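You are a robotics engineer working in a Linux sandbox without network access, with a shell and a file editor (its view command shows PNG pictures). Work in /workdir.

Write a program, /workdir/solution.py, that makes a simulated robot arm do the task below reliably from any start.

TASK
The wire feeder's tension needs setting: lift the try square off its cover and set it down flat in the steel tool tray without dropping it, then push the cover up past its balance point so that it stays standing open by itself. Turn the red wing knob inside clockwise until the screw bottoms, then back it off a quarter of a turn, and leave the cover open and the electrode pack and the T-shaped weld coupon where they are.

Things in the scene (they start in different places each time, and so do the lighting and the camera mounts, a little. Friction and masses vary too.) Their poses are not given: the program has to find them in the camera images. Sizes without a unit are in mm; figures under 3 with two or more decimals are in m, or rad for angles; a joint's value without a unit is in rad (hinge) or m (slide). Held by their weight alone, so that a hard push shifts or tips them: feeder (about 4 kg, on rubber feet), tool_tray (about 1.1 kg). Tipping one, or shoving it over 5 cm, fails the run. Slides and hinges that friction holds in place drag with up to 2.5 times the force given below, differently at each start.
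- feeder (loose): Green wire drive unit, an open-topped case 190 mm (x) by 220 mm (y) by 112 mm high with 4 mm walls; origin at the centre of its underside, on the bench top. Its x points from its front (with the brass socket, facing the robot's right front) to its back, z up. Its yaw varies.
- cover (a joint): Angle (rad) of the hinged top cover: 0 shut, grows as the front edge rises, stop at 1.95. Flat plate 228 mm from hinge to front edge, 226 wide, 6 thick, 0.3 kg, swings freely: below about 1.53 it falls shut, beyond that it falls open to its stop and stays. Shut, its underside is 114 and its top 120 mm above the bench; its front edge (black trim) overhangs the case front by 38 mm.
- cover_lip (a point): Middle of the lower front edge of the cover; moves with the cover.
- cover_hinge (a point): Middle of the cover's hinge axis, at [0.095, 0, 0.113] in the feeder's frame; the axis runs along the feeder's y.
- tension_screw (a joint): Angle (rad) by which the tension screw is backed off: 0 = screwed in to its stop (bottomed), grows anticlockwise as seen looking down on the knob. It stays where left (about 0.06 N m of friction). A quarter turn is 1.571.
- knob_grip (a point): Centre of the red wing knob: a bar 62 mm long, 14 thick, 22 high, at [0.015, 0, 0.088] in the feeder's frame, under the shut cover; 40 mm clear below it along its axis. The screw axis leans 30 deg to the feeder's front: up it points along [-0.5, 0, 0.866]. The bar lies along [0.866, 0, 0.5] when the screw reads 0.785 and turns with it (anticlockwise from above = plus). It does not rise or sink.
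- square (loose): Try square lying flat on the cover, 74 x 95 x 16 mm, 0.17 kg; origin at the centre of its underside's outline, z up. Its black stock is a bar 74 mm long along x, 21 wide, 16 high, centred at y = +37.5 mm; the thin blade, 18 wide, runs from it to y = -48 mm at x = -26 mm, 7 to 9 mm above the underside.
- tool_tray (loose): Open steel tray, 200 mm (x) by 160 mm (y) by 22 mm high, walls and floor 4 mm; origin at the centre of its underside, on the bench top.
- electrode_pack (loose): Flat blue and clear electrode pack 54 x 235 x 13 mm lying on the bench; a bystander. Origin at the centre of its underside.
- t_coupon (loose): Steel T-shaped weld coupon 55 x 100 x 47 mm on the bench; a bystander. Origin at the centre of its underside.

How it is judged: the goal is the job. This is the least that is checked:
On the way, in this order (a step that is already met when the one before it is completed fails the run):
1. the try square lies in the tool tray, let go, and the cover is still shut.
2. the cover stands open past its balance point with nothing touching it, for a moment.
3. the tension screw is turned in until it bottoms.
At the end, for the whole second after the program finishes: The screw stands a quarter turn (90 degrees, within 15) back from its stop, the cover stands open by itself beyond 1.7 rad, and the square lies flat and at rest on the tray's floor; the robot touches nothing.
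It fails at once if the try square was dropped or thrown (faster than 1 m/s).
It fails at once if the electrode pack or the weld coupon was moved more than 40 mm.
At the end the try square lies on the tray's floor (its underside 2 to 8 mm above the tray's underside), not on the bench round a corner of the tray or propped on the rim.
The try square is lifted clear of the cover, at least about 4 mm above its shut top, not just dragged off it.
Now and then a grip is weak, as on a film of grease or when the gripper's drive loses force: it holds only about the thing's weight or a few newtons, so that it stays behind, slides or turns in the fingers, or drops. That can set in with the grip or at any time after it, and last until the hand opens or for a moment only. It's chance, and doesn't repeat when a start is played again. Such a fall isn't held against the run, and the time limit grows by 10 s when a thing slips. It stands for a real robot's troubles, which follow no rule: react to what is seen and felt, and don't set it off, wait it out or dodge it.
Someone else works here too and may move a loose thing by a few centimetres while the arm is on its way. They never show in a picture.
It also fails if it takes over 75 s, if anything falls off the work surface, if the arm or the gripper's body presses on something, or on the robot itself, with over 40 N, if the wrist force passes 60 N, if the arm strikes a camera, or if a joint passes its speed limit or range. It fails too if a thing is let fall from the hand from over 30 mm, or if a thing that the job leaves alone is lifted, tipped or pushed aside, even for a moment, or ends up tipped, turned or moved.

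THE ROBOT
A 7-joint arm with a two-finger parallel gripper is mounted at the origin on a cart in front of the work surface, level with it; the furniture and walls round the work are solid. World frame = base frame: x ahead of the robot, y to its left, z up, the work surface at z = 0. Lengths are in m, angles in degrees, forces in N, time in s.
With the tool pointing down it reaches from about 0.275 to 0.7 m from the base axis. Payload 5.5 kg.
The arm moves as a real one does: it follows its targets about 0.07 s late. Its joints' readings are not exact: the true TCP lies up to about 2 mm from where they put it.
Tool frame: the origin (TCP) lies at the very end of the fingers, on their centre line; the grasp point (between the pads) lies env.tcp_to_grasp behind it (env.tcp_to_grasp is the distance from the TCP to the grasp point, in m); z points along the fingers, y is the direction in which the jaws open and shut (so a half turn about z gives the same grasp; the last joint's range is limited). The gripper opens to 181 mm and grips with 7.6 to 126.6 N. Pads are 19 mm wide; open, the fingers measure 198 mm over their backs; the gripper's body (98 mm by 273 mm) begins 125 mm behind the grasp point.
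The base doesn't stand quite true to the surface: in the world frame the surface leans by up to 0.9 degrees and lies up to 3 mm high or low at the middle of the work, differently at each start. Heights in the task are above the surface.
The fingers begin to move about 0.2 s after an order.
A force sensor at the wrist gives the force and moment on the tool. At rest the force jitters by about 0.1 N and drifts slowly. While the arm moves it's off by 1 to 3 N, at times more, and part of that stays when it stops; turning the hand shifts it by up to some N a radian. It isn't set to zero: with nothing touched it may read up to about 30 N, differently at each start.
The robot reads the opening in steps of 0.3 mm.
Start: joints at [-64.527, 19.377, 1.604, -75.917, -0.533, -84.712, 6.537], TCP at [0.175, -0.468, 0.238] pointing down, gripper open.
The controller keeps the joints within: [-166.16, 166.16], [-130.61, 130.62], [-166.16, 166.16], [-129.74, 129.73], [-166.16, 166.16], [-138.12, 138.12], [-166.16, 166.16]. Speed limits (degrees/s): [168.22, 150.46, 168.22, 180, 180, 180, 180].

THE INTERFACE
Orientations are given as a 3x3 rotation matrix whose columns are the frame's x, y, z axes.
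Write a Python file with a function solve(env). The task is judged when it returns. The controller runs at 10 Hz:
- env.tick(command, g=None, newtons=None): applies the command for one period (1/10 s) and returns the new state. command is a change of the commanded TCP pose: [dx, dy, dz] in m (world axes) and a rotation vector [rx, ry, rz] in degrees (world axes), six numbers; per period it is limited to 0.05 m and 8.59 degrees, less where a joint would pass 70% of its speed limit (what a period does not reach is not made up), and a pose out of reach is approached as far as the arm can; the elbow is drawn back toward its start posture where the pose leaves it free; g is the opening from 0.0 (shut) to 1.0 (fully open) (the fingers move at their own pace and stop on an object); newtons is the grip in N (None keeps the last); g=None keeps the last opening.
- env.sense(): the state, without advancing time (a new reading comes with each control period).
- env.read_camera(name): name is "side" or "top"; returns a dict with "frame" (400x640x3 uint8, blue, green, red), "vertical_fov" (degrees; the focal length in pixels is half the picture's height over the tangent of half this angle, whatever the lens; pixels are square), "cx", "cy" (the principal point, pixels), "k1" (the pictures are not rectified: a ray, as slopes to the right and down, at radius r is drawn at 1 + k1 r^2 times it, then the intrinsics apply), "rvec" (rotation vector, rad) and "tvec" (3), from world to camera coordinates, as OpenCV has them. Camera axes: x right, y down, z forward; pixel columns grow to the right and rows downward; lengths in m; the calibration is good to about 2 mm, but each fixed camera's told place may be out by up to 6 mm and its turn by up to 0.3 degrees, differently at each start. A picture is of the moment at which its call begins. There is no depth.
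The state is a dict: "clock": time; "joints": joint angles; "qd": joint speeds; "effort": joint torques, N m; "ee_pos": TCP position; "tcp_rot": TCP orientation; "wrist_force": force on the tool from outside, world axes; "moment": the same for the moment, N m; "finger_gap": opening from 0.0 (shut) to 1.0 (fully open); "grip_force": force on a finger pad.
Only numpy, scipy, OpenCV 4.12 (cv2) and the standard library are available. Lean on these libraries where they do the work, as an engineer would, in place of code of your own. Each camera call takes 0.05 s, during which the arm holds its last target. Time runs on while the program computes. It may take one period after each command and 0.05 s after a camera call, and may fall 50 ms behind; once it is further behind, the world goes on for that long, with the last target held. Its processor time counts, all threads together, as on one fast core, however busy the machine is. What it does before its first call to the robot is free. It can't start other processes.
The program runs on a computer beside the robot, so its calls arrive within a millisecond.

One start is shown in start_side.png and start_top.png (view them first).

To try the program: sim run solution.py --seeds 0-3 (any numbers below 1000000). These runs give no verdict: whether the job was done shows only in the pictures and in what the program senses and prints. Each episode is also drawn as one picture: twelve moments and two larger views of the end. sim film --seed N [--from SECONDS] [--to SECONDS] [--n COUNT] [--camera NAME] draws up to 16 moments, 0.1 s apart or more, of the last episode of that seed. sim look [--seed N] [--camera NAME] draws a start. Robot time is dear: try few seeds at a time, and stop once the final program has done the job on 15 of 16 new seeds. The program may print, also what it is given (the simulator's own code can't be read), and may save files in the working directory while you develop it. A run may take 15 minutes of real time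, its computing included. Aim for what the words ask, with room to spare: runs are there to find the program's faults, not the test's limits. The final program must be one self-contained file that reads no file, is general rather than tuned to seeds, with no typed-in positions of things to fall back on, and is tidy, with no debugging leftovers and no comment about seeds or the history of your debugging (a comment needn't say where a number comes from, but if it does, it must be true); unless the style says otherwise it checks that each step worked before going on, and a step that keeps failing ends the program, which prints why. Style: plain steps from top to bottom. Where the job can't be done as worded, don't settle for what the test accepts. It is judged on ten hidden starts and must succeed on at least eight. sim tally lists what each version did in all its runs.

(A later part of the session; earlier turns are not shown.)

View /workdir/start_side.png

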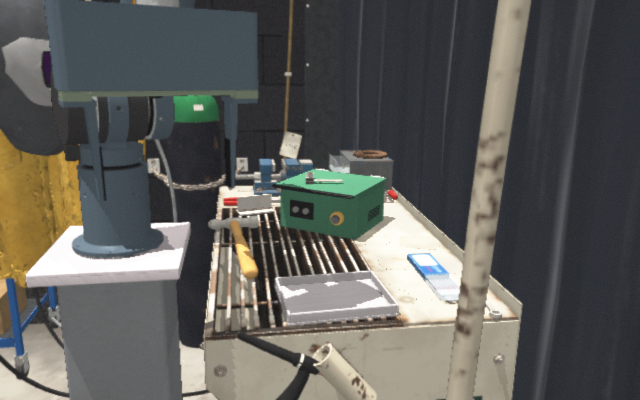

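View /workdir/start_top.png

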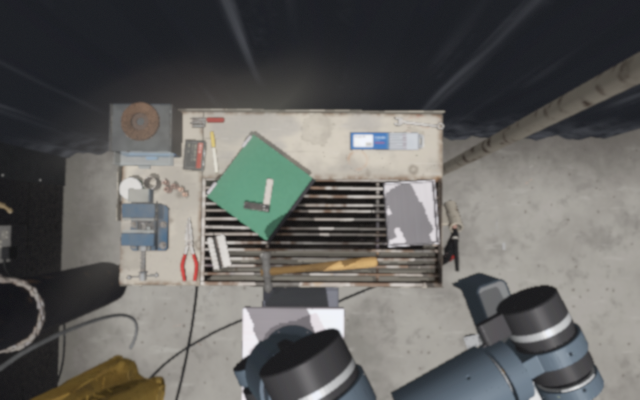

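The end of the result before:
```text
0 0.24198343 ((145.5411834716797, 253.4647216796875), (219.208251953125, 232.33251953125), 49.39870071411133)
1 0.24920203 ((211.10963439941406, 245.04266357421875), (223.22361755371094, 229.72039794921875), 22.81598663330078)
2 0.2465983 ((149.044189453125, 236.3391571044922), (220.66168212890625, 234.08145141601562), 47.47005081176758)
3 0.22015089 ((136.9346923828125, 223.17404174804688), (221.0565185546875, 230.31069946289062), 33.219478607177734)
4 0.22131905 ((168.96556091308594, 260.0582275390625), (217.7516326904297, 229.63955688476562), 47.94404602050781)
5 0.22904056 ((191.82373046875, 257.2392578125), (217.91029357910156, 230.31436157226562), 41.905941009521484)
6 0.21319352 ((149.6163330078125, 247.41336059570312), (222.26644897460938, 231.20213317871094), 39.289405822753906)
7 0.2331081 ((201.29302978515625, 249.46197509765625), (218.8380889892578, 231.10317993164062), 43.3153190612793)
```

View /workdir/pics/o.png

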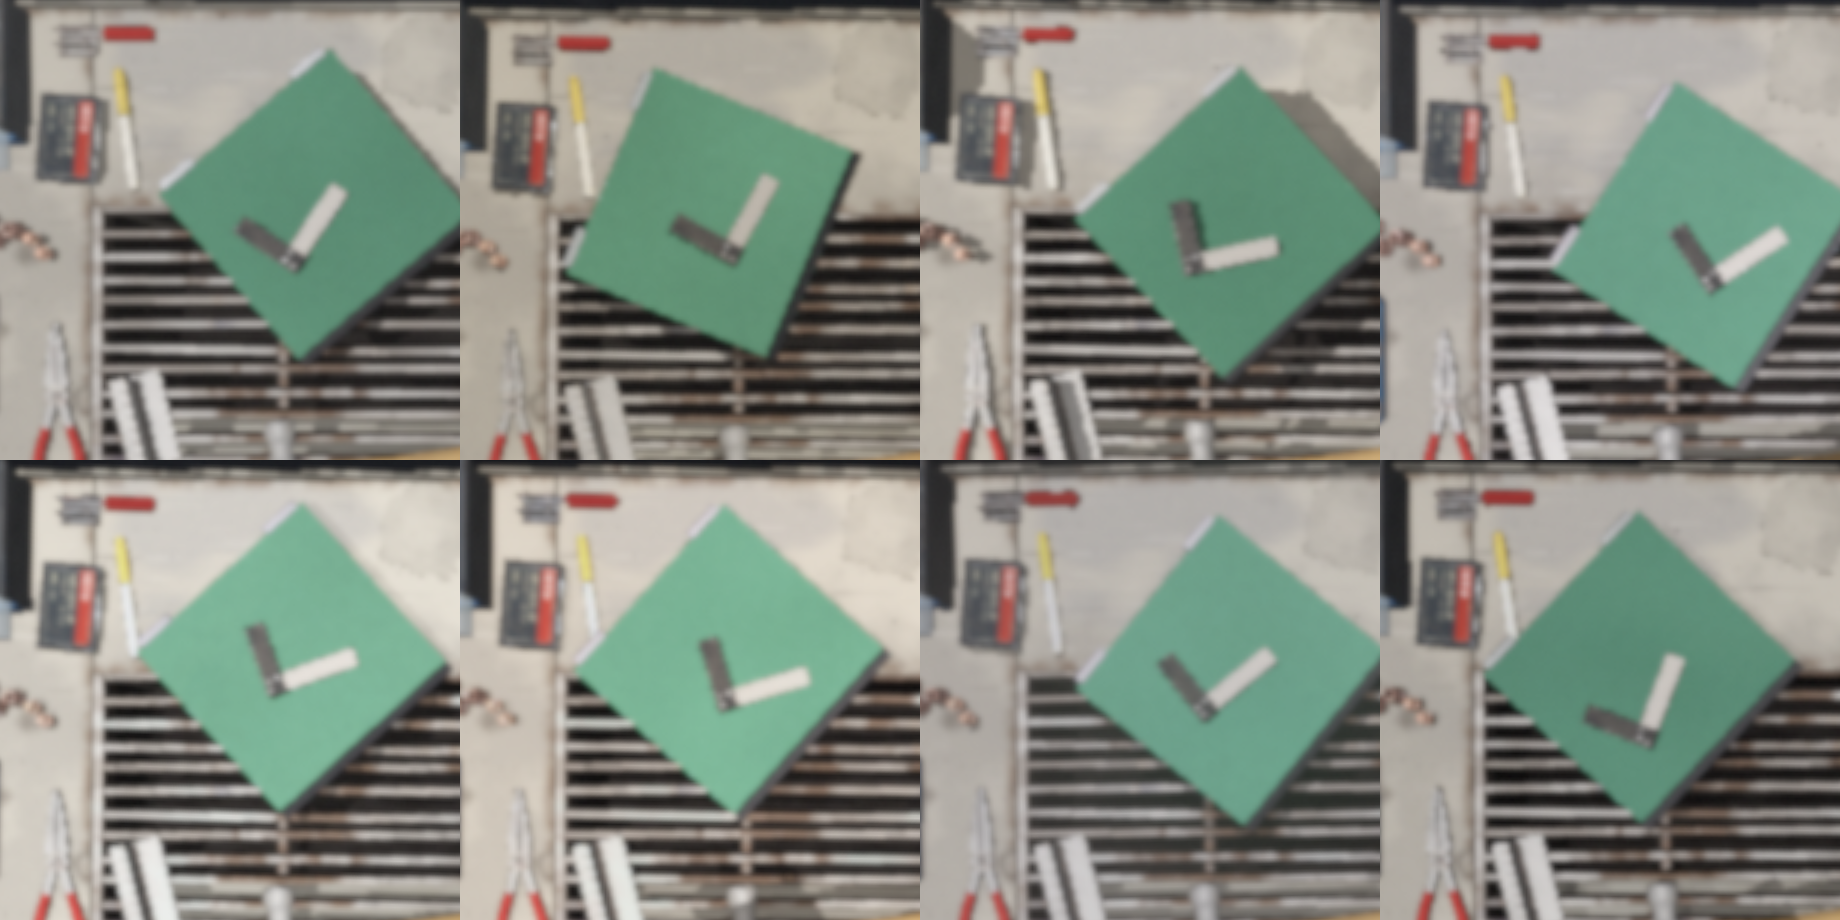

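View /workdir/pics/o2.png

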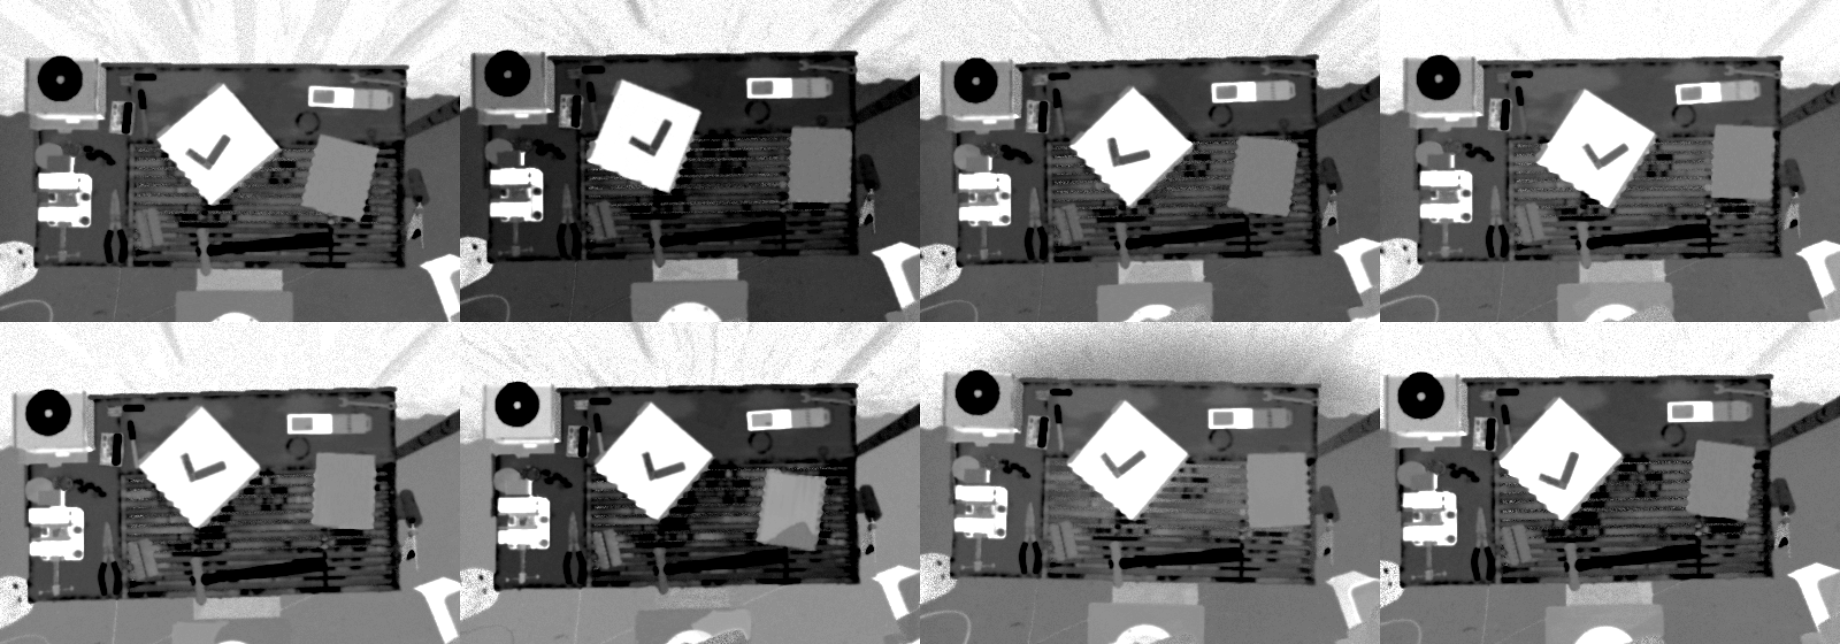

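```bash
cd /workdir; cat > per.py <<'E'
import cv2
import numpy as np
from scipy.ndimage import map_coordinates
from scipy.optimize import minimize
from scipy.spatial.transform import Rotation

cv2.setNumThreads(1)

UP = np.array([0.0, 0.0, 1.0])
COVER_TOP = 0.120
# Flat outlines as (x0, x1, y0, y1) in the thing's own frame.
COVER = (-0.125, 0.095, -0.113, 0.113)
STOCK = (-0.037, 0.037, 0.027, 0.048)
BLADE = (-0.035, -0.017, -0.048, 0.027)
TRAY = (-0.100, 0.100, -0.080, 0.080)
WORKSPACE = (0.15, 0.80, -0.60, 0.50)


def turn(axis, degrees):
    return Rotation.from_rotvec(np.radians(degrees) * np.asarray(axis)).as_matrix()


def wrap(angle, period=360.0):
    return (angle + period / 2) % period - period / 2


def place(pose, points):
    """Points of a thing's frame in the world; a pose is (x, y, yaw in degrees)."""
    c, s = np.cos(np.radians(pose[2])), np.sin(np.radians(pose[2]))
    return np.asarray(points) @ np.array([[c, s, 0], [-s, c, 0], [0, 0, 1]]) + [pose[0], pose[1], 0]


def grid(box, z, step, margin=0.0):
    x0, x1, y0, y1 = np.add(box, [-margin, margin, -margin, margin])
    nx, ny = round((x1 - x0) / step), round((y1 - y0) / step)
    x, y = np.meshgrid(np.linspace(x0, x1, 2 * nx + 1)[1::2], np.linspace(y0, y1, 2 * ny + 1)[1::2], indexing="ij")
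    return np.dstack([x, y, np.full_like(x, z)])


def inside(points, box, margin=0.0):
    x, y = points[..., 0], points[..., 1]
    return (x > box[0] - margin) & (x < box[1] + margin) & (y > box[2] - margin) & (y < box[3] + margin)


class Picture:
    def __init__(self, shot):
        self.shot = shot
        self.rot = cv2.Rodrigues(np.asarray(shot["rvec"], float))[0]
        self.focal = shot["frame"].shape[0] / 2 / np.tan(np.radians(shot["vertical_fov"]) / 2)
        b, g, r = cv2.split(shot["frame"].astype(np.float32))
        self.grey = (b + g + r) / 3
        self.green = g - (r + b) / 2
        self.red = r - np.maximum(g, b)
        self.blue = (b - r) / (b + r + 10)

    def pixels(self, points):
        q = points @ self.rot.T + self.shot["tvec"]
        s = q[..., :2] / q[..., 2:]
        s = s * (1 + self.shot["k1"] * (s * s).sum(-1, keepdims=True))
        return s * self.focal + [self.shot["cx"], self.shot["cy"]]

    def sample(self, image, points):
        uv = self.pixels(points)
        return map_coordinates(image, [uv[..., 1], uv[..., 0]], order=1, mode="nearest")
E
cat >> per.py <<'E'


def outline(boxes, z, step, ring):
    """Template: points inside the boxes weigh +1 in all, those in a ring round them -1."""
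    b = np.array(boxes)
    bounds = (b[:, 0].min(), b[:, 1].max(), b[:, 2].min(), b[:, 3].max())
    inner = np.vstack([grid(box, z, step).reshape(-1, 3) for box in boxes])
    outer = grid(bounds, z, step, ring).reshape(-1, 3)
    outer = outer[np.any([inside(outer, box, ring) for box in boxes], 0)
                  & ~np.any([inside(outer, box) for box in boxes], 0)]
    return np.vstack([inner, outer]), np.r_[np.full(len(inner), 1 / len(inner)), np.full(len(outer), -1 / len(outer))]


def search(pic, image, template, area, yaws, step):
    """Best pose of a template over a whole area and a list of yaws."""
    points, weights = template
    cells = grid(area, points[0, 2], step)
    flat = pic.sample(image, cells)
    half = int(np.hypot(points[:, 0], points[:, 1]).max() / step) + 2
    best = (-np.inf, None)
    for yaw in yaws:
        ij = np.rint(place((0, 0, yaw), points)[:, :2] / step).astype(int) + half
        kernel = np.zeros((2 * half + 1,) * 2, np.float32)
        np.add.at(kernel, tuple(ij.T), weights)
        _, score, _, (j, i) = cv2.minMaxLoc(cv2.filter2D(flat, -1, kernel, borderType=cv2.BORDER_CONSTANT))
        if score > best[0]:
            best = (score, np.r_[cells[i, j, :2], yaw])
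    return best[1]


def refine(score, start, steps):
    start, steps = np.asarray(start, float), np.asarray(steps)
    n = len(start)
    fit = minimize(lambda u: -score(start + u * steps), np.zeros(n), method="Nelder-Mead",
                   options=dict(initial_simplex=np.vstack([np.zeros(n), np.eye(n)]), xatol=0.03, fatol=np.inf, maxfev=200))
    return start + fit.x * steps, -fit.fun


def match(pic, image, template, area, yaws, step):
    points, weights = template
    start = search(pic, image, template, area, yaws, step)
    return refine(lambda pose: weights @ pic.sample(image, place(pose, points)), start, [0.004, 0.004, 3])


def around(point, radius):
    return (point[0] - radius, point[0] + radius, point[1] - radius, point[1] + radius)


def greenness(pic):
    return np.clip(pic.green / np.median(pic.green[pic.green > 20]), 0, 1)

def find_feeder(pic):
    image = greenness(pic)
    cells = grid(WORKSPACE, COVER_TOP, 0.004)
    mask = (pic.sample(image, cells) > 0.4).astype(np.uint8)
    blob = max(cv2.findContours(mask, cv2.RETR_EXTERNAL, cv2.CHAIN_APPROX_NONE)[0], key=cv2.contourArea)
    (j, i), size, angle = cv2.minAreaRect(blob)
    yaw = -angle % 90
    start = np.r_[cells[round(i), round(j), :2], yaw]
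    start[:2] = place(start, [0.015, 0, 0])[:2]
    points, weights = outline([COVER], COVER_TOP, 0.002, 0.008)
    keep = ~inside(points, COVER, -0.008)
    points, weights = points[keep], np.sign(weights[keep]) / (weights[keep] > 0).sum()
    return refine(lambda pose: weights @ pic.sample(image, place(pose, points)), start, [0.004, 0.004, 2])

def find_square_on_cover(pic, feeder):
    image = 1 - greenness(pic)
    hull = cv2.convexHull(np.rint(pic.pixels(place(feeder, grid(COVER, COVER_TOP, .01).reshape(-1,3)))).astype(np.int32))
    image *= cv2.fillConvexPoly(np.zeros_like(image), hull, 1.0)
    t = outline([STOCK, BLADE], COVER_TOP + 0.012, 0.002, 0.008)
    return match(pic, image, t, around(feeder, 0.17), range(0, 360, 8), 0.003)

def trayness(pic):
    floor = pic.sample(pic.blue, grid(WORKSPACE, 0, 0.01))
    tint = cv2.GaussianBlur(pic.blue, (0, 0), 1) - np.median(floor)
    solid = cv2.erode(pic.grey, np.ones((3, 3))) > 0.35 * np.percentile(pic.sample(pic.grey, grid(WORKSPACE, 0, 0.01)), 90)
    return (np.clip(tint / 0.03, 0, 1) * (tint < 0.1) * solid).astype(np.float32)

def find_tray(pic):
    t = outline([TRAY], 0.015, 0.005, 0.015)
    return match(pic, trayness(pic), t, WORKSPACE, range(-90, 90, 10), 0.005)
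E
cat > t1.py <<'E'
from per import *
import pickle,time
def draw(o,pic,pose,box,z,col,k=3):
    P=place(pose,[[box[0],box[2],z],[box[1],box[2],z],[box[1],box[3],z],[box[0],box[3],z]])
    cv2.polylines(o,[np.rint(((pic.pixels(P)+.5)*k-.5)*16).astype(np.int32)],True,col,1,cv2.LINE_AA,4)
if __name__=='__main__':
  L=[];S=[];M=[]
  for i in range(9):
    d=pickle.load(open(f'data/s{i%8}.pkl','rb'))
    if i==8: d['top']['frame']=cv2.imread('start_top.png')
    t=time.time();pic=Picture(d['top']);f,fs=find_feeder(pic);t1=time.time();s,ss=find_square_on_cover(pic,f);t2=time.time();tr,ts=find_tray(pic);t3=time.time()
    print(i,f.round(4),round(fs,2),s.round(4),round(ss,2),tr.round(4),round(ts,2),np.round([t1-t,t2-t1,t3-t2],3))
    M.append((trayness(pic)*255).astype(np.uint8))
    for c,LL,sl in(('top',L,np.s_[330:810,570:1380]),('side',S,np.s_[480:1020,720:1350])):
        pic=Picture(d[c]);o=cv2.resize(d[c]['frame'],None,fx=3,fy=3,interpolation=cv2.INTER_CUBIC)
        draw(o,pic,f,COVER,.12,(0,0,255));draw(o,pic,f,(-.095,.095,-.11,.11),0,(255,0,255));draw(o,pic,s,STOCK,.136,(0,0,255));draw(o,pic,s,BLADE,.129,(0,0,255));draw(o,pic,tr,TRAY,.022,(0,0,255))
        LL.append(o[sl])
  for n,LL in(('o',L),('o2',S),('o3',M)):cv2.imwrite(f'pics/{n}.png',np.vstack([np.hstack(LL[k:k+3]) for k in(0,3,6)]))
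E
python3 t1.py
```

View /workdir/pics/o.png

View /workdir/pics/o2.png

View /workdir/pics/o3.png

```text
0 [ 0.5662  0.0545 40.4426] 0.65 [ 0.5448  0.0666 56.419 ] 0.71 [  0.4712  -0.2861 -14.5283] 0.85 [0.145 0.429 0.247]
1 [ 0.5519  0.1232 67.2377] 0.64 [ 0.5515  0.0929 61.1885] 0.72 [ 0.4653 -0.3597 -3.6304] 0.89 [0.075 0.344 0.279]
2 [ 0.5478  0.0578 42.9192] 0.65 [ 0.5281  0.0532 12.1914] 0.69 [  0.4491  -0.3093 -10.2739] 0.86 [0.051 0.3   0.176]
3 [5.32100e-01 4.72000e-02 5.68104e+01] 0.66 [5.20500e-01 1.01000e-02 3.37367e+01] 0.73 [ 0.4865 -0.365  -3.8662] 0.83 [0.077 0.321 0.189]
4 [ 0.5725  0.0784 42.0205] 0.64 [ 0.5708  0.0566 19.9821] 0.73 [ 0.4913 -0.3185 -4.9039] 0.87 [0.138 0.269 0.183]
5 [ 0.5691  0.1019 48.0865] 0.64 [ 0.5543  0.0634 16.9314] 0.72 [  0.4245  -0.2793 -10.0316] 0.89 [0.047 0.326 0.176]
6 [ 0.5576  0.0596 50.8868] 0.64 [ 0.5545  0.0608 39.4094] 0.71 [ 0.481  -0.362   3.1792] 0.82 [0.042 0.251 0.153]
7 [ 0.5616  0.1109 46.7435] 0.66 [ 0.527   0.1032 69.1033] 0.72 [ 0.4943 -0.3272 -8.1276] 0.91 [0.034 0.241 0.142]
8 [ 0.5551  0.1416 53.8292] 0.6 [ 0.5268  0.1306 81.8271] 0.72 [ 0.4738 -0.3361  3.6134] 0.89 [0.151 0.218 0.161]
```

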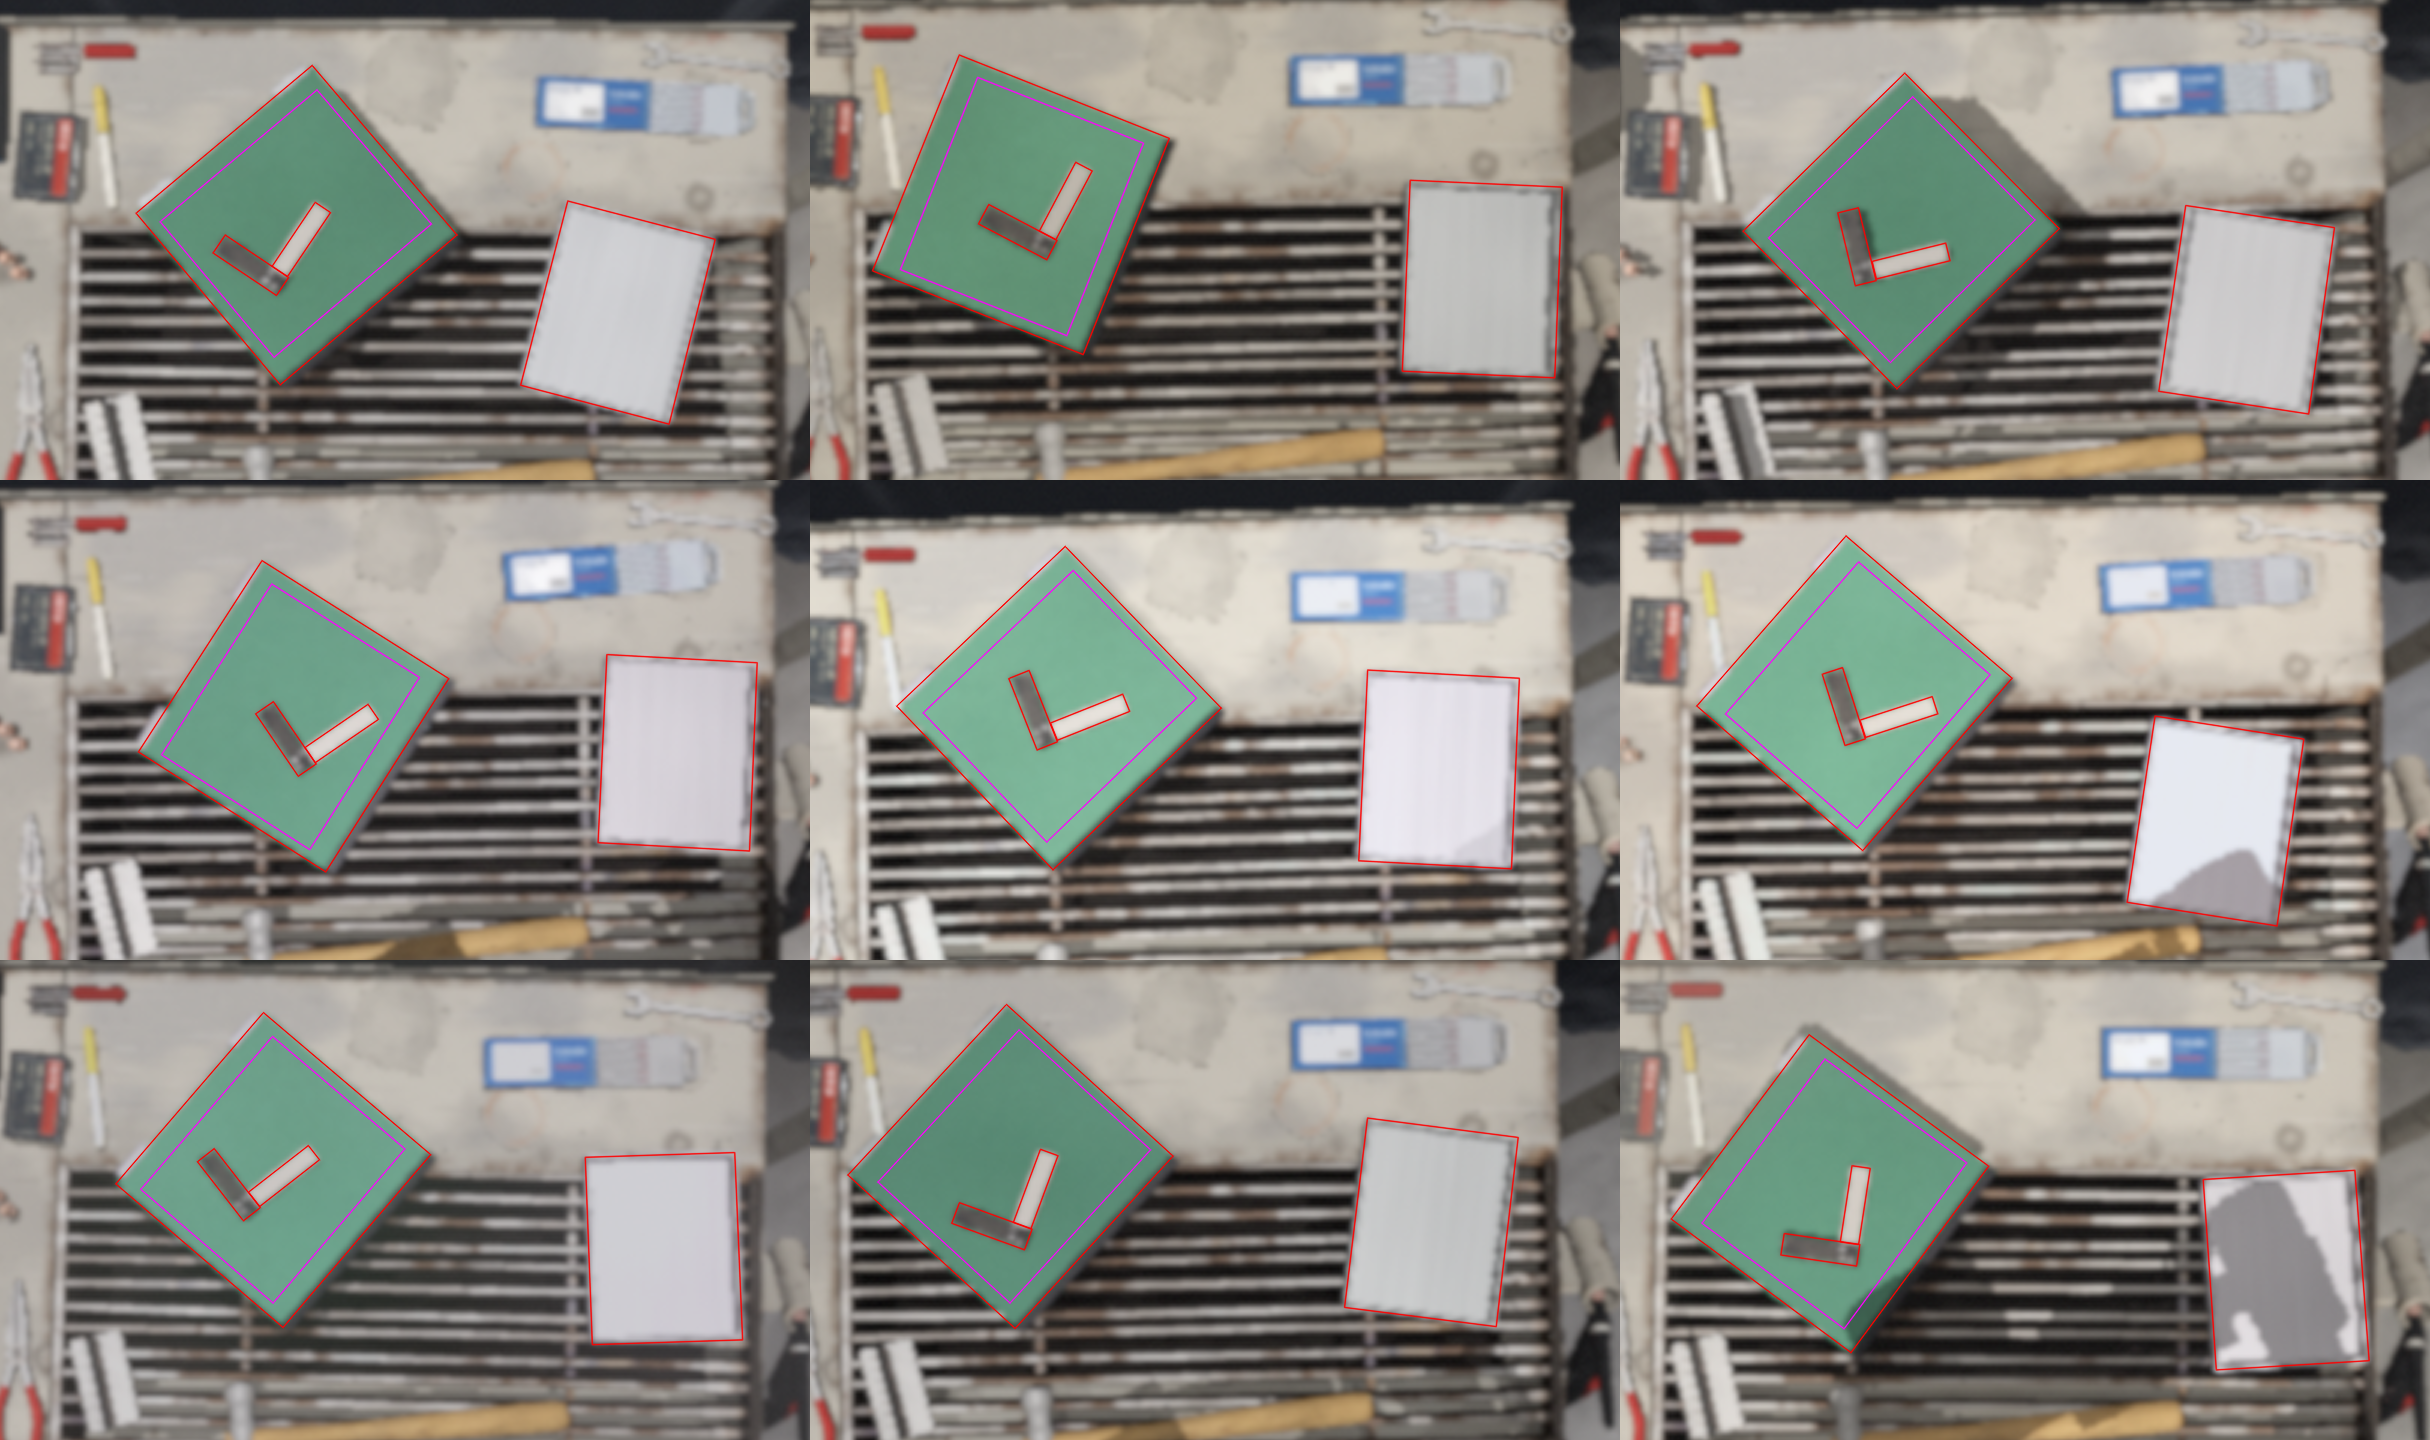

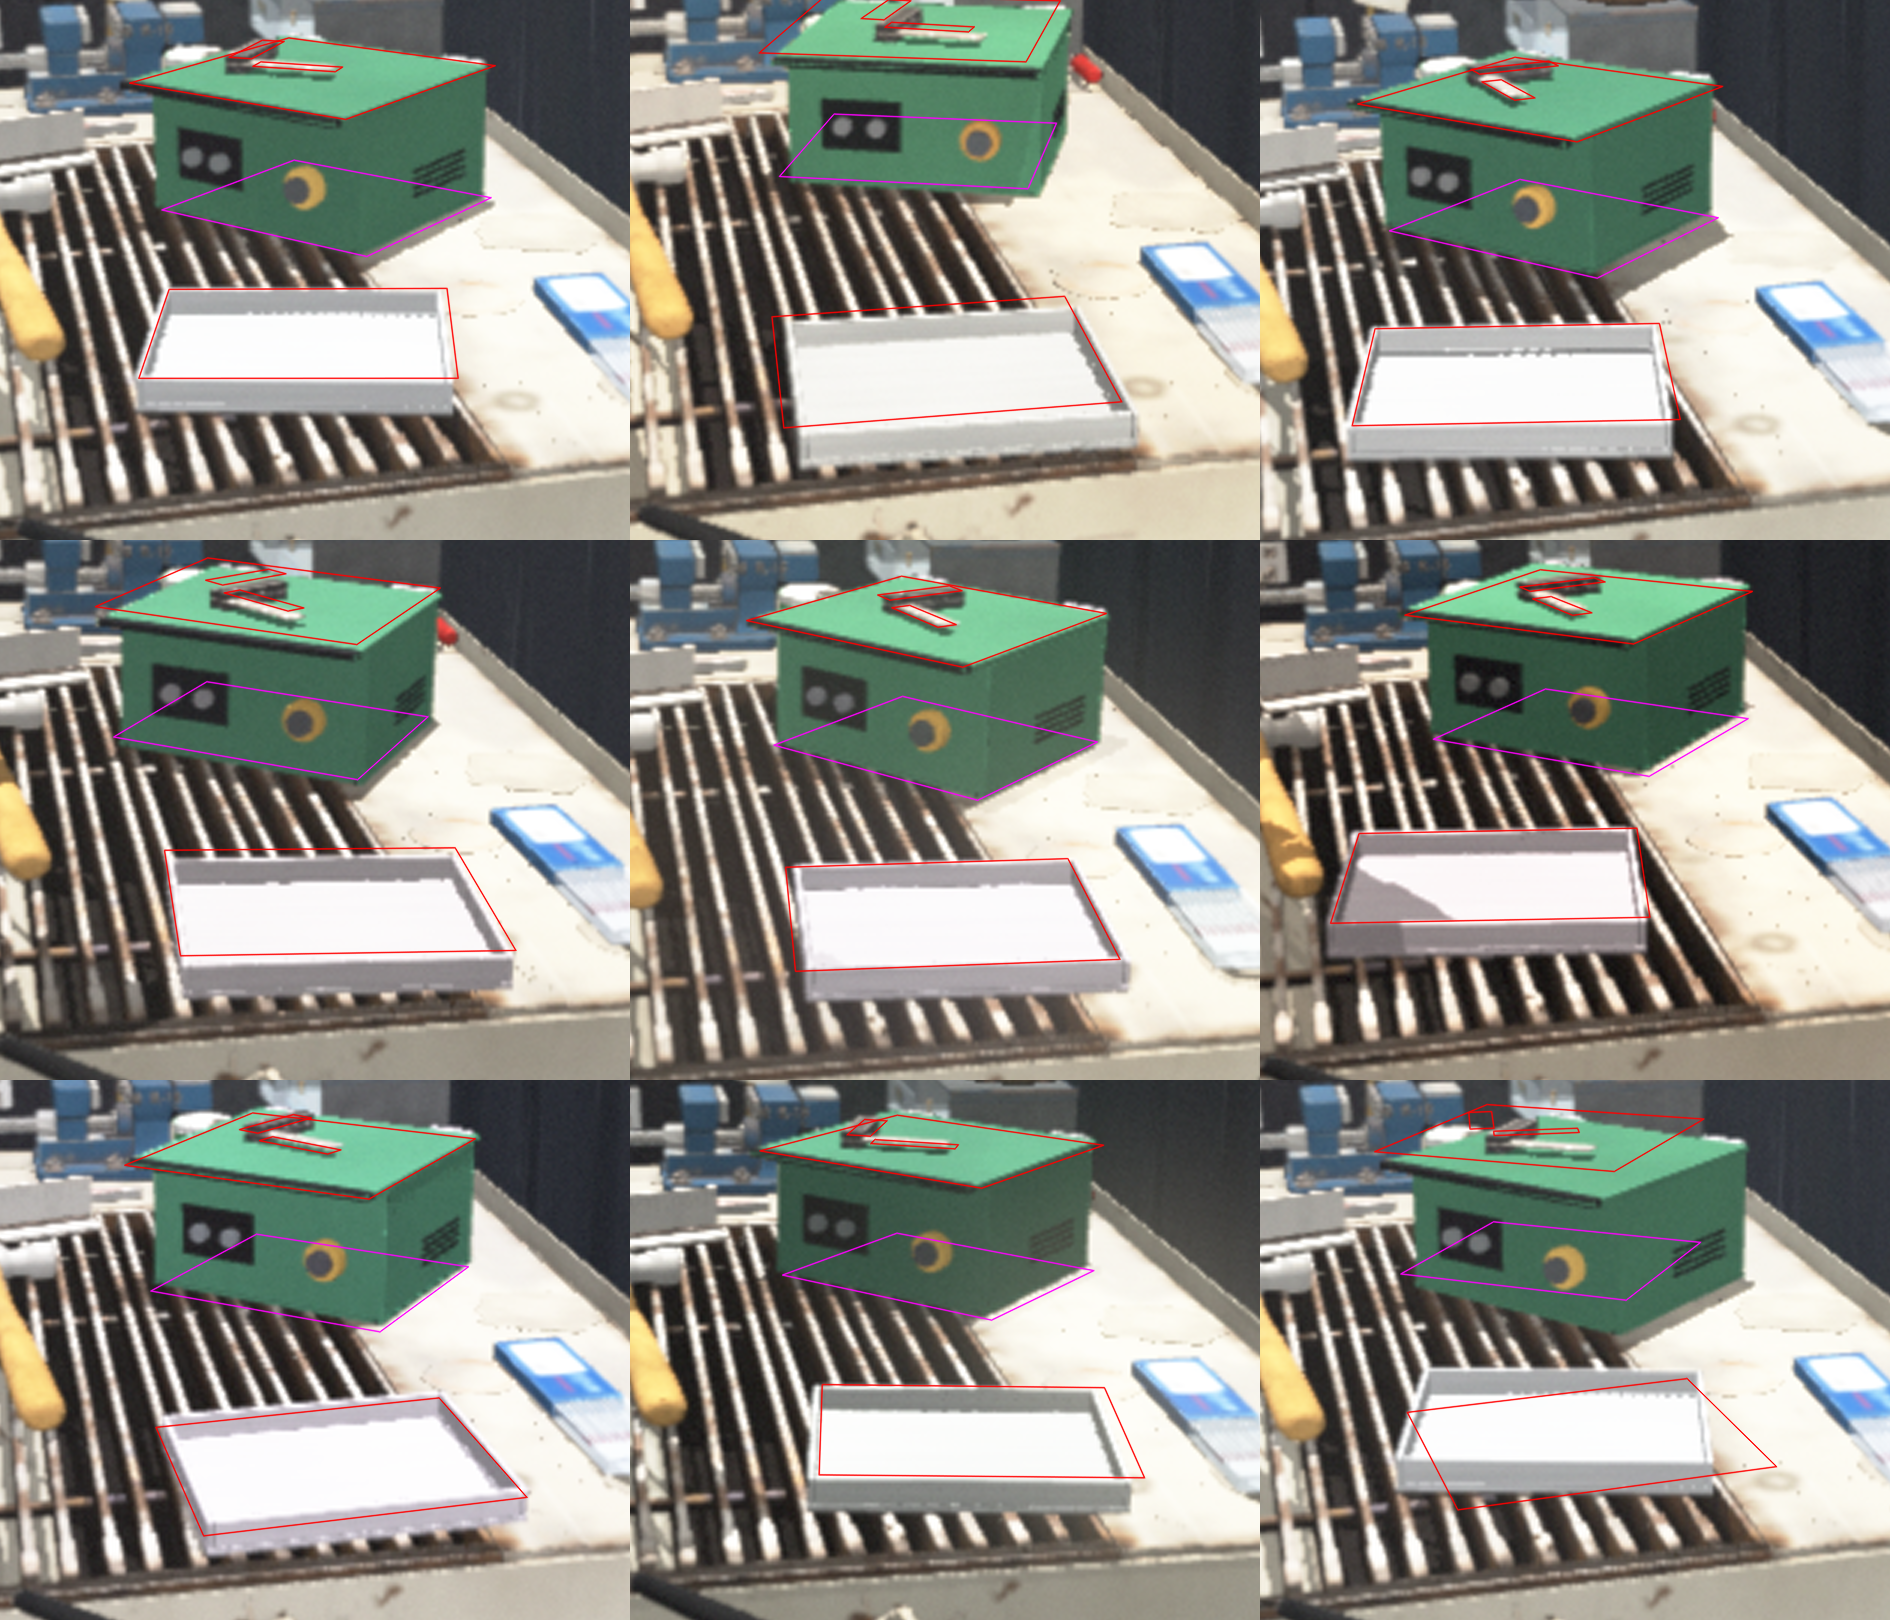

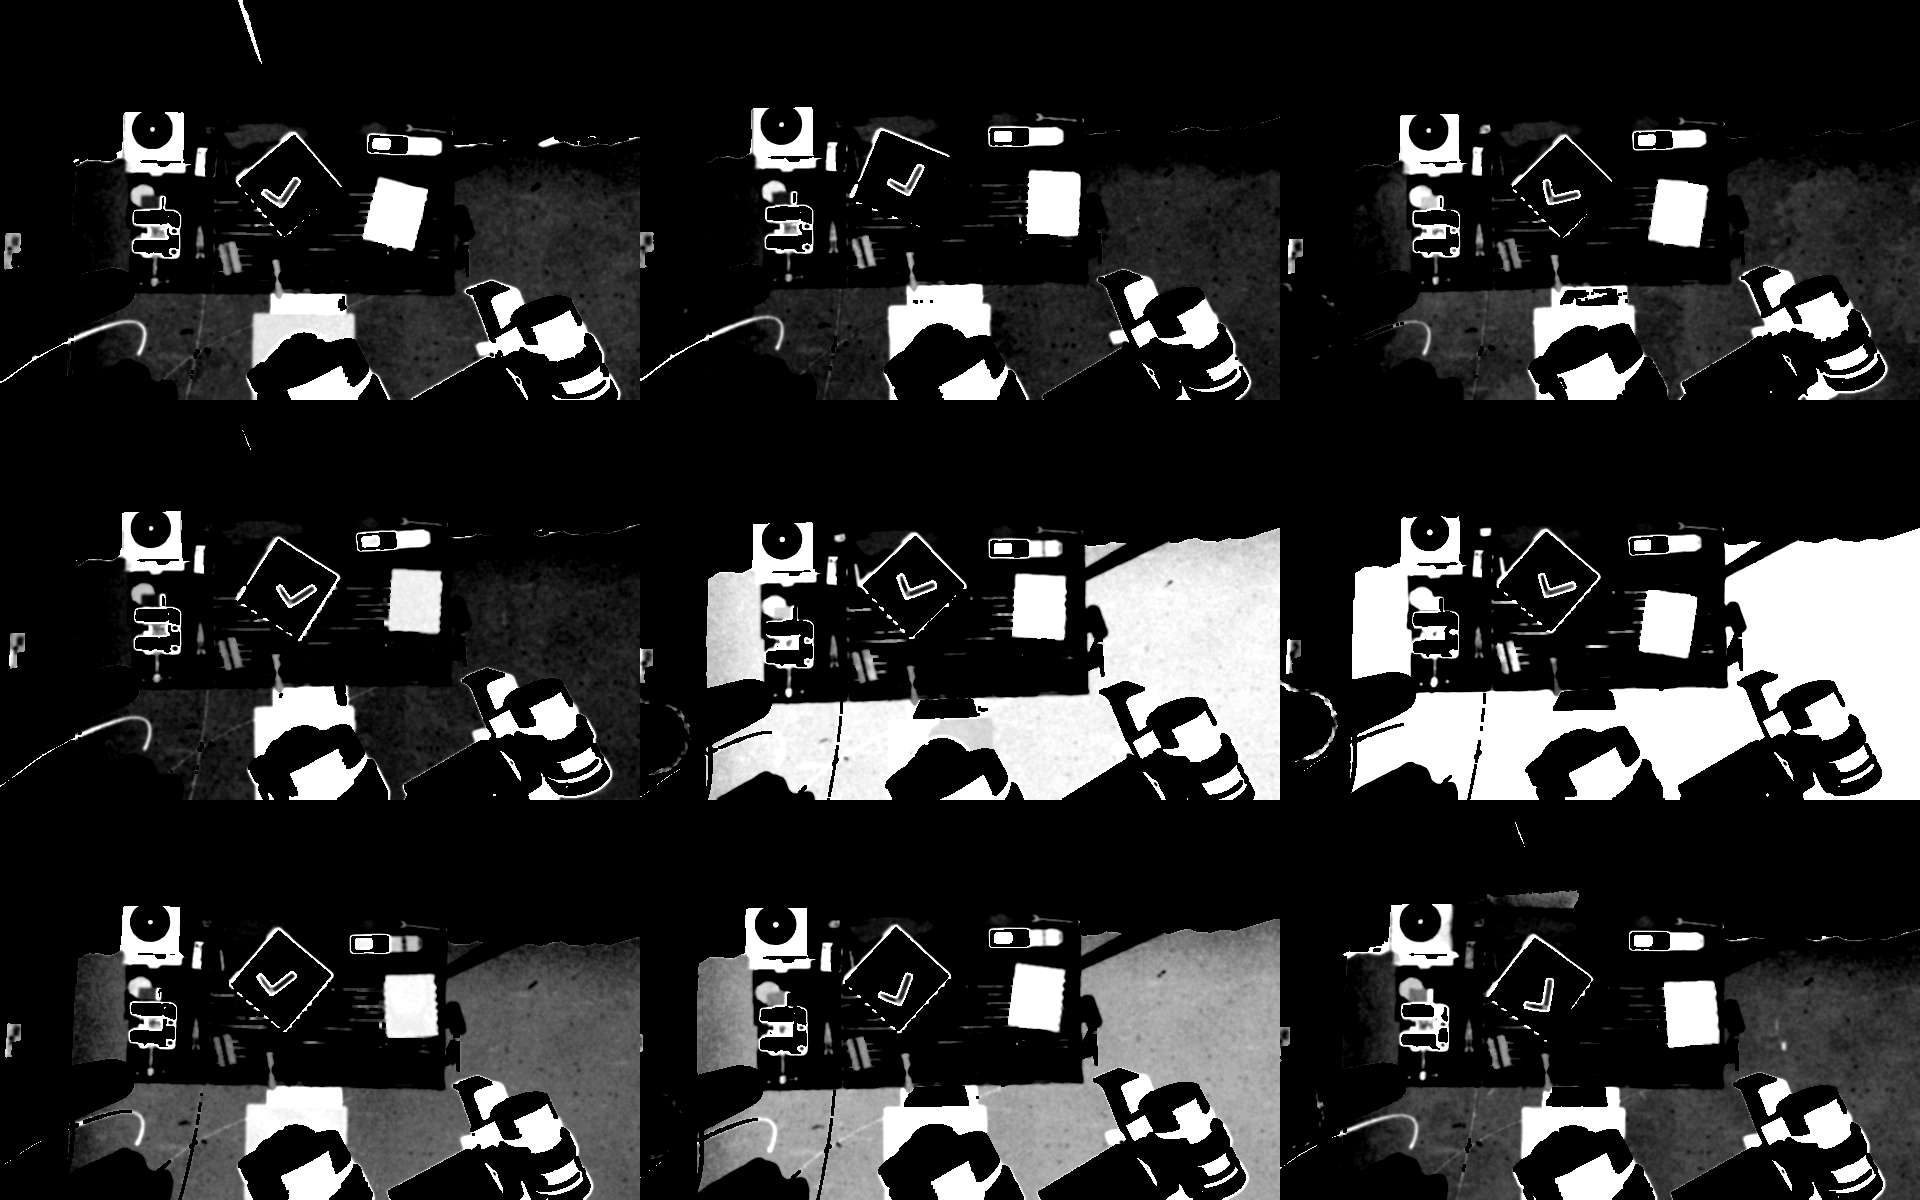

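```bash
cd /workdir; cat > arm0.py <<'E'

import pickle
LOG=[];PICS=[]
def down(h):
    return turn(UP,h)@np.diag([1.,-1,-1])
class Arm:
    def __init__(s,env):
        s.env=env;s.state=env.sense();s.pos=s.state['ee_pos'].copy();s.rot=s.state['tcp_rot'].copy();s.tag=''
    def step(s,pos=None,rot=None,gap=None,n=None):
        pos=s.pos if pos is None else pos; rot=s.rot if rot is None else rot
        s.state=s.env.tick(np.r_[pos-s.pos,Rotation.from_matrix(rot@s.rot.T).as_rotvec(degrees=True)],None if gap is None else gap/.181,n)
        s.pos,s.rot=np.array(pos),rot
        LOG.append(dict(s.state,cp=s.pos,cr=s.rot,tag=s.tag))
    def wait(s,n):
        for _ in range(n):s.step()
    def move(s,pos,rot=None,v=.3,w=55,sync=True,guard=25):
        rot=s.rot if rot is None else rot
        p0,r0=s.pos,s.rot;rv=Rotation.from_matrix(rot@r0.T).as_rotvec()
        n=int(max(np.linalg.norm(pos-p0)/v,np.degrees(np.linalg.norm(rv))/w)*10*1.3)+3
        f0=s.state['wrist_force']
        for k in range(1,n+1):
            u=(1-np.cos(np.pi*k/n))/2
            s.step(p0+(pos-p0)*u,Rotation.from_rotvec(rv*u).as_matrix()@r0)
            if np.linalg.norm(s.state['wrist_force']-f0)>guard: raise RuntimeError('hit '+s.tag)
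        if sync:
            s.wait(2);print(s.tag,round(s.state['clock'],1),'err',((s.state['ee_pos']-s.pos)*1e3).round(1),Rotation.from_matrix(s.state['tcp_rot']@s.rot.T).as_rotvec(degrees=True).round(1),s.state['joints'].round())
    def touch(s,d,dist,v=.015,th=4):
        s.wait(1);f0=s.state['wrist_force']
        for k in range(int(dist/v*10)):
            s.step(s.pos+d*v/10)
            if (s.state['wrist_force']-f0)@d<-th: return True
        return False
    def look(s,c='top'):
        x=s.env.read_camera(c);PICS.append((s.tag,c,s.state,x));return Picture(x)
E
cat > ex1.py <<'E'
def run(env):
    a=Arm(env);pic=a.look();f,_=find_feeder(pic);sq,_=find_square_on_cover(pic,f);tr,_=find_tray(pic);print(f,sq,tr)
    g=place(sq,[.006,.0375,.12]);h=wrap(sq[2],180)
    a.tag='to';a.step(gap=.06,n=40);a.move(g+UP*.06,down(h));a.look();a.look('side')
    a.tag='dn';a.move(g+UP*.010,v=.1);print(a.touch(-UP,.02),a.state['ee_pos']);a.wait(3)
    a.move(a.state['ee_pos']+UP*.002);a.tag='close';a.step(gap=0);a.wait(10);print(a.state['finger_gap']*181)
    a.tag='lift';a.move(a.pos+UP*.025);a.look('side');a.look()
    d=wrap(tr[2]+90-sq[2],180);p=place((tr[0],tr[1],sq[2]+d),[.006,.0375,0])
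    a.tag='carry';a.move(p+UP*a.pos[2],down(h+d));a.look();a.look('side');a.move(p+UP*.02);a.tag='put';print(a.touch(-UP,.03),a.state['ee_pos']);a.wait(2)
    a.tag='open';a.step(gap=.045);a.wait(6);a.move(a.pos+UP*.13);a.step(gap=0)
    xf=place((0,0,f[2]),[1,0,0]);yf=np.cross(UP,xf)
    R=turn(yf,-45)@down(f[2])
    a.tag='pre';a.move(place(f,[-.19,0,.12]),R);a.look();a.look('side')
    a.move(place(f,[-.16,0,.07]),R);a.tag='in';a.move(place(f,[-.112,0,.07]),R,v=.08,guard=8)
    a.tag='up';print(a.touch(UP,.04,v=.02,th=1.5),a.state['ee_pos']);a.look('side')
    a.tag='arc'
    for th in np.r_[np.arange(-3,100,3.)]:
        t=np.radians(th);a.step(place(f,[.095-.205*np.cos(t),0,.113+.205*np.sin(t)]),turn(yf,0)@R)
    a.wait(10);a.look();a.look('side');print(a.state['joints'])
    a.tag='back';a.move(place(f,[-.17,0,.25]));a.look();a.look('side')
    a.move(place(f,[-.25,0,.2]),turn(yf,-30)@down(f[2]));a.look();a.look('side')
def solve(env):
    try: run(env)
    finally: pickle.dump((LOG,PICS),open('/workdir/data/ex.pkl','wb'))
E
cat per.py arm0.py ex1.py > ex.py; time sim run ex.py --seeds 0
```

```text
seed 0: ran (27.77 s, 0.27 s of it while the program computed)
  peaks (forces smoothed over 0.04 s; joint_speed as a share of its limit): {'wrist_N': 50.5, 'joint_speed': 0.3}
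  printed:
    [ 0.5662033   0.05454756 40.44256561] [ 0.54476326  0.06659574 56.41903135] [  0.47122249  -0.28612242 -14.52833034]
    to 3.8 err [ 1.  -2.7  1.1] [-0.2 -0.2  0.1] [ -0.  19.  23. -85.  -8. -77. -34.]
    dn 5.0 err [-2.5 -1.  -1. ] [-0.   0.2  0. ] [  6.  23.  14. -89.  -6. -69. -35.]
    True [0.5164836  0.09188206 0.12370968]
    dn 6.4 err [ 1.  -0.   0.4] [ 0.1 -0.2 -0. ] [ 10.  24.   8. -87.  -4. -69. -37.]
    19.66438287989383
    lift 8.1 err [ 0.6 -0.2  1.3] [ 0.1 -0.1 -0. ] [ 12.  24.   5. -83.  -2. -73. -39.]
    carry 10.3 err [0.2 1.  0.6] [ 0.2 -0.1 -0. ] [ -25.   24.   -1.  -83.    1.  -72. -102.]
    carry 11.4 err [ 0.3 -1.2 -0.4] [0.1 0.1 0. ] [ -25.   33.   -2.  -94.    1.  -54. -103.]
    True [ 0.43656202 -0.27131227  0.00732264]
    open 14.4 err [-1.4  1.5 -2.2] [0.2 0.2 0. ] [ -25.   25.   -1.  -85.    1.  -70. -102.]
    pre 16.3 err [ 1.3 -1.4  2. ] [-0.1 -0.2  0.1] [ -50.   18.   -4. -119.   55.  -62. -129.]
    pre 17.1 err [-1.3  0.  -1.5] [ 0.2  0.2 -0.1] [ -48.   24.   -1. -122.   61.  -54. -136.]
    in 18.3 err [-0.8  2.9  0.4] [0.2 0.  0.2] [ -41.   24.    0. -122.   65.  -50. -133.]
    True [ 0.48144007 -0.01854928  0.07929368]
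    [ -8.55592062   9.83352954   4.67706019 -90.93047656  38.69369668
     -50.81810085 -62.03649485]
    back 25.4 err [ 0.3 -1.4  0.5] [ 0.1 -0.1 -0.2] [ -35.    6.  -14. -107.   49.  -74. -107.]
    back 26.4 err [-0.3  0.2  0.3] [0.1 0.  0.1] [ -33.    4.  -11. -107.   33.  -70.  -97.]
seed 0 drawn, picture: /workdir/pics/film_9_0.png
1 run

real	0m42.865s
user	0m0.031s
sys	0m0.008s
```

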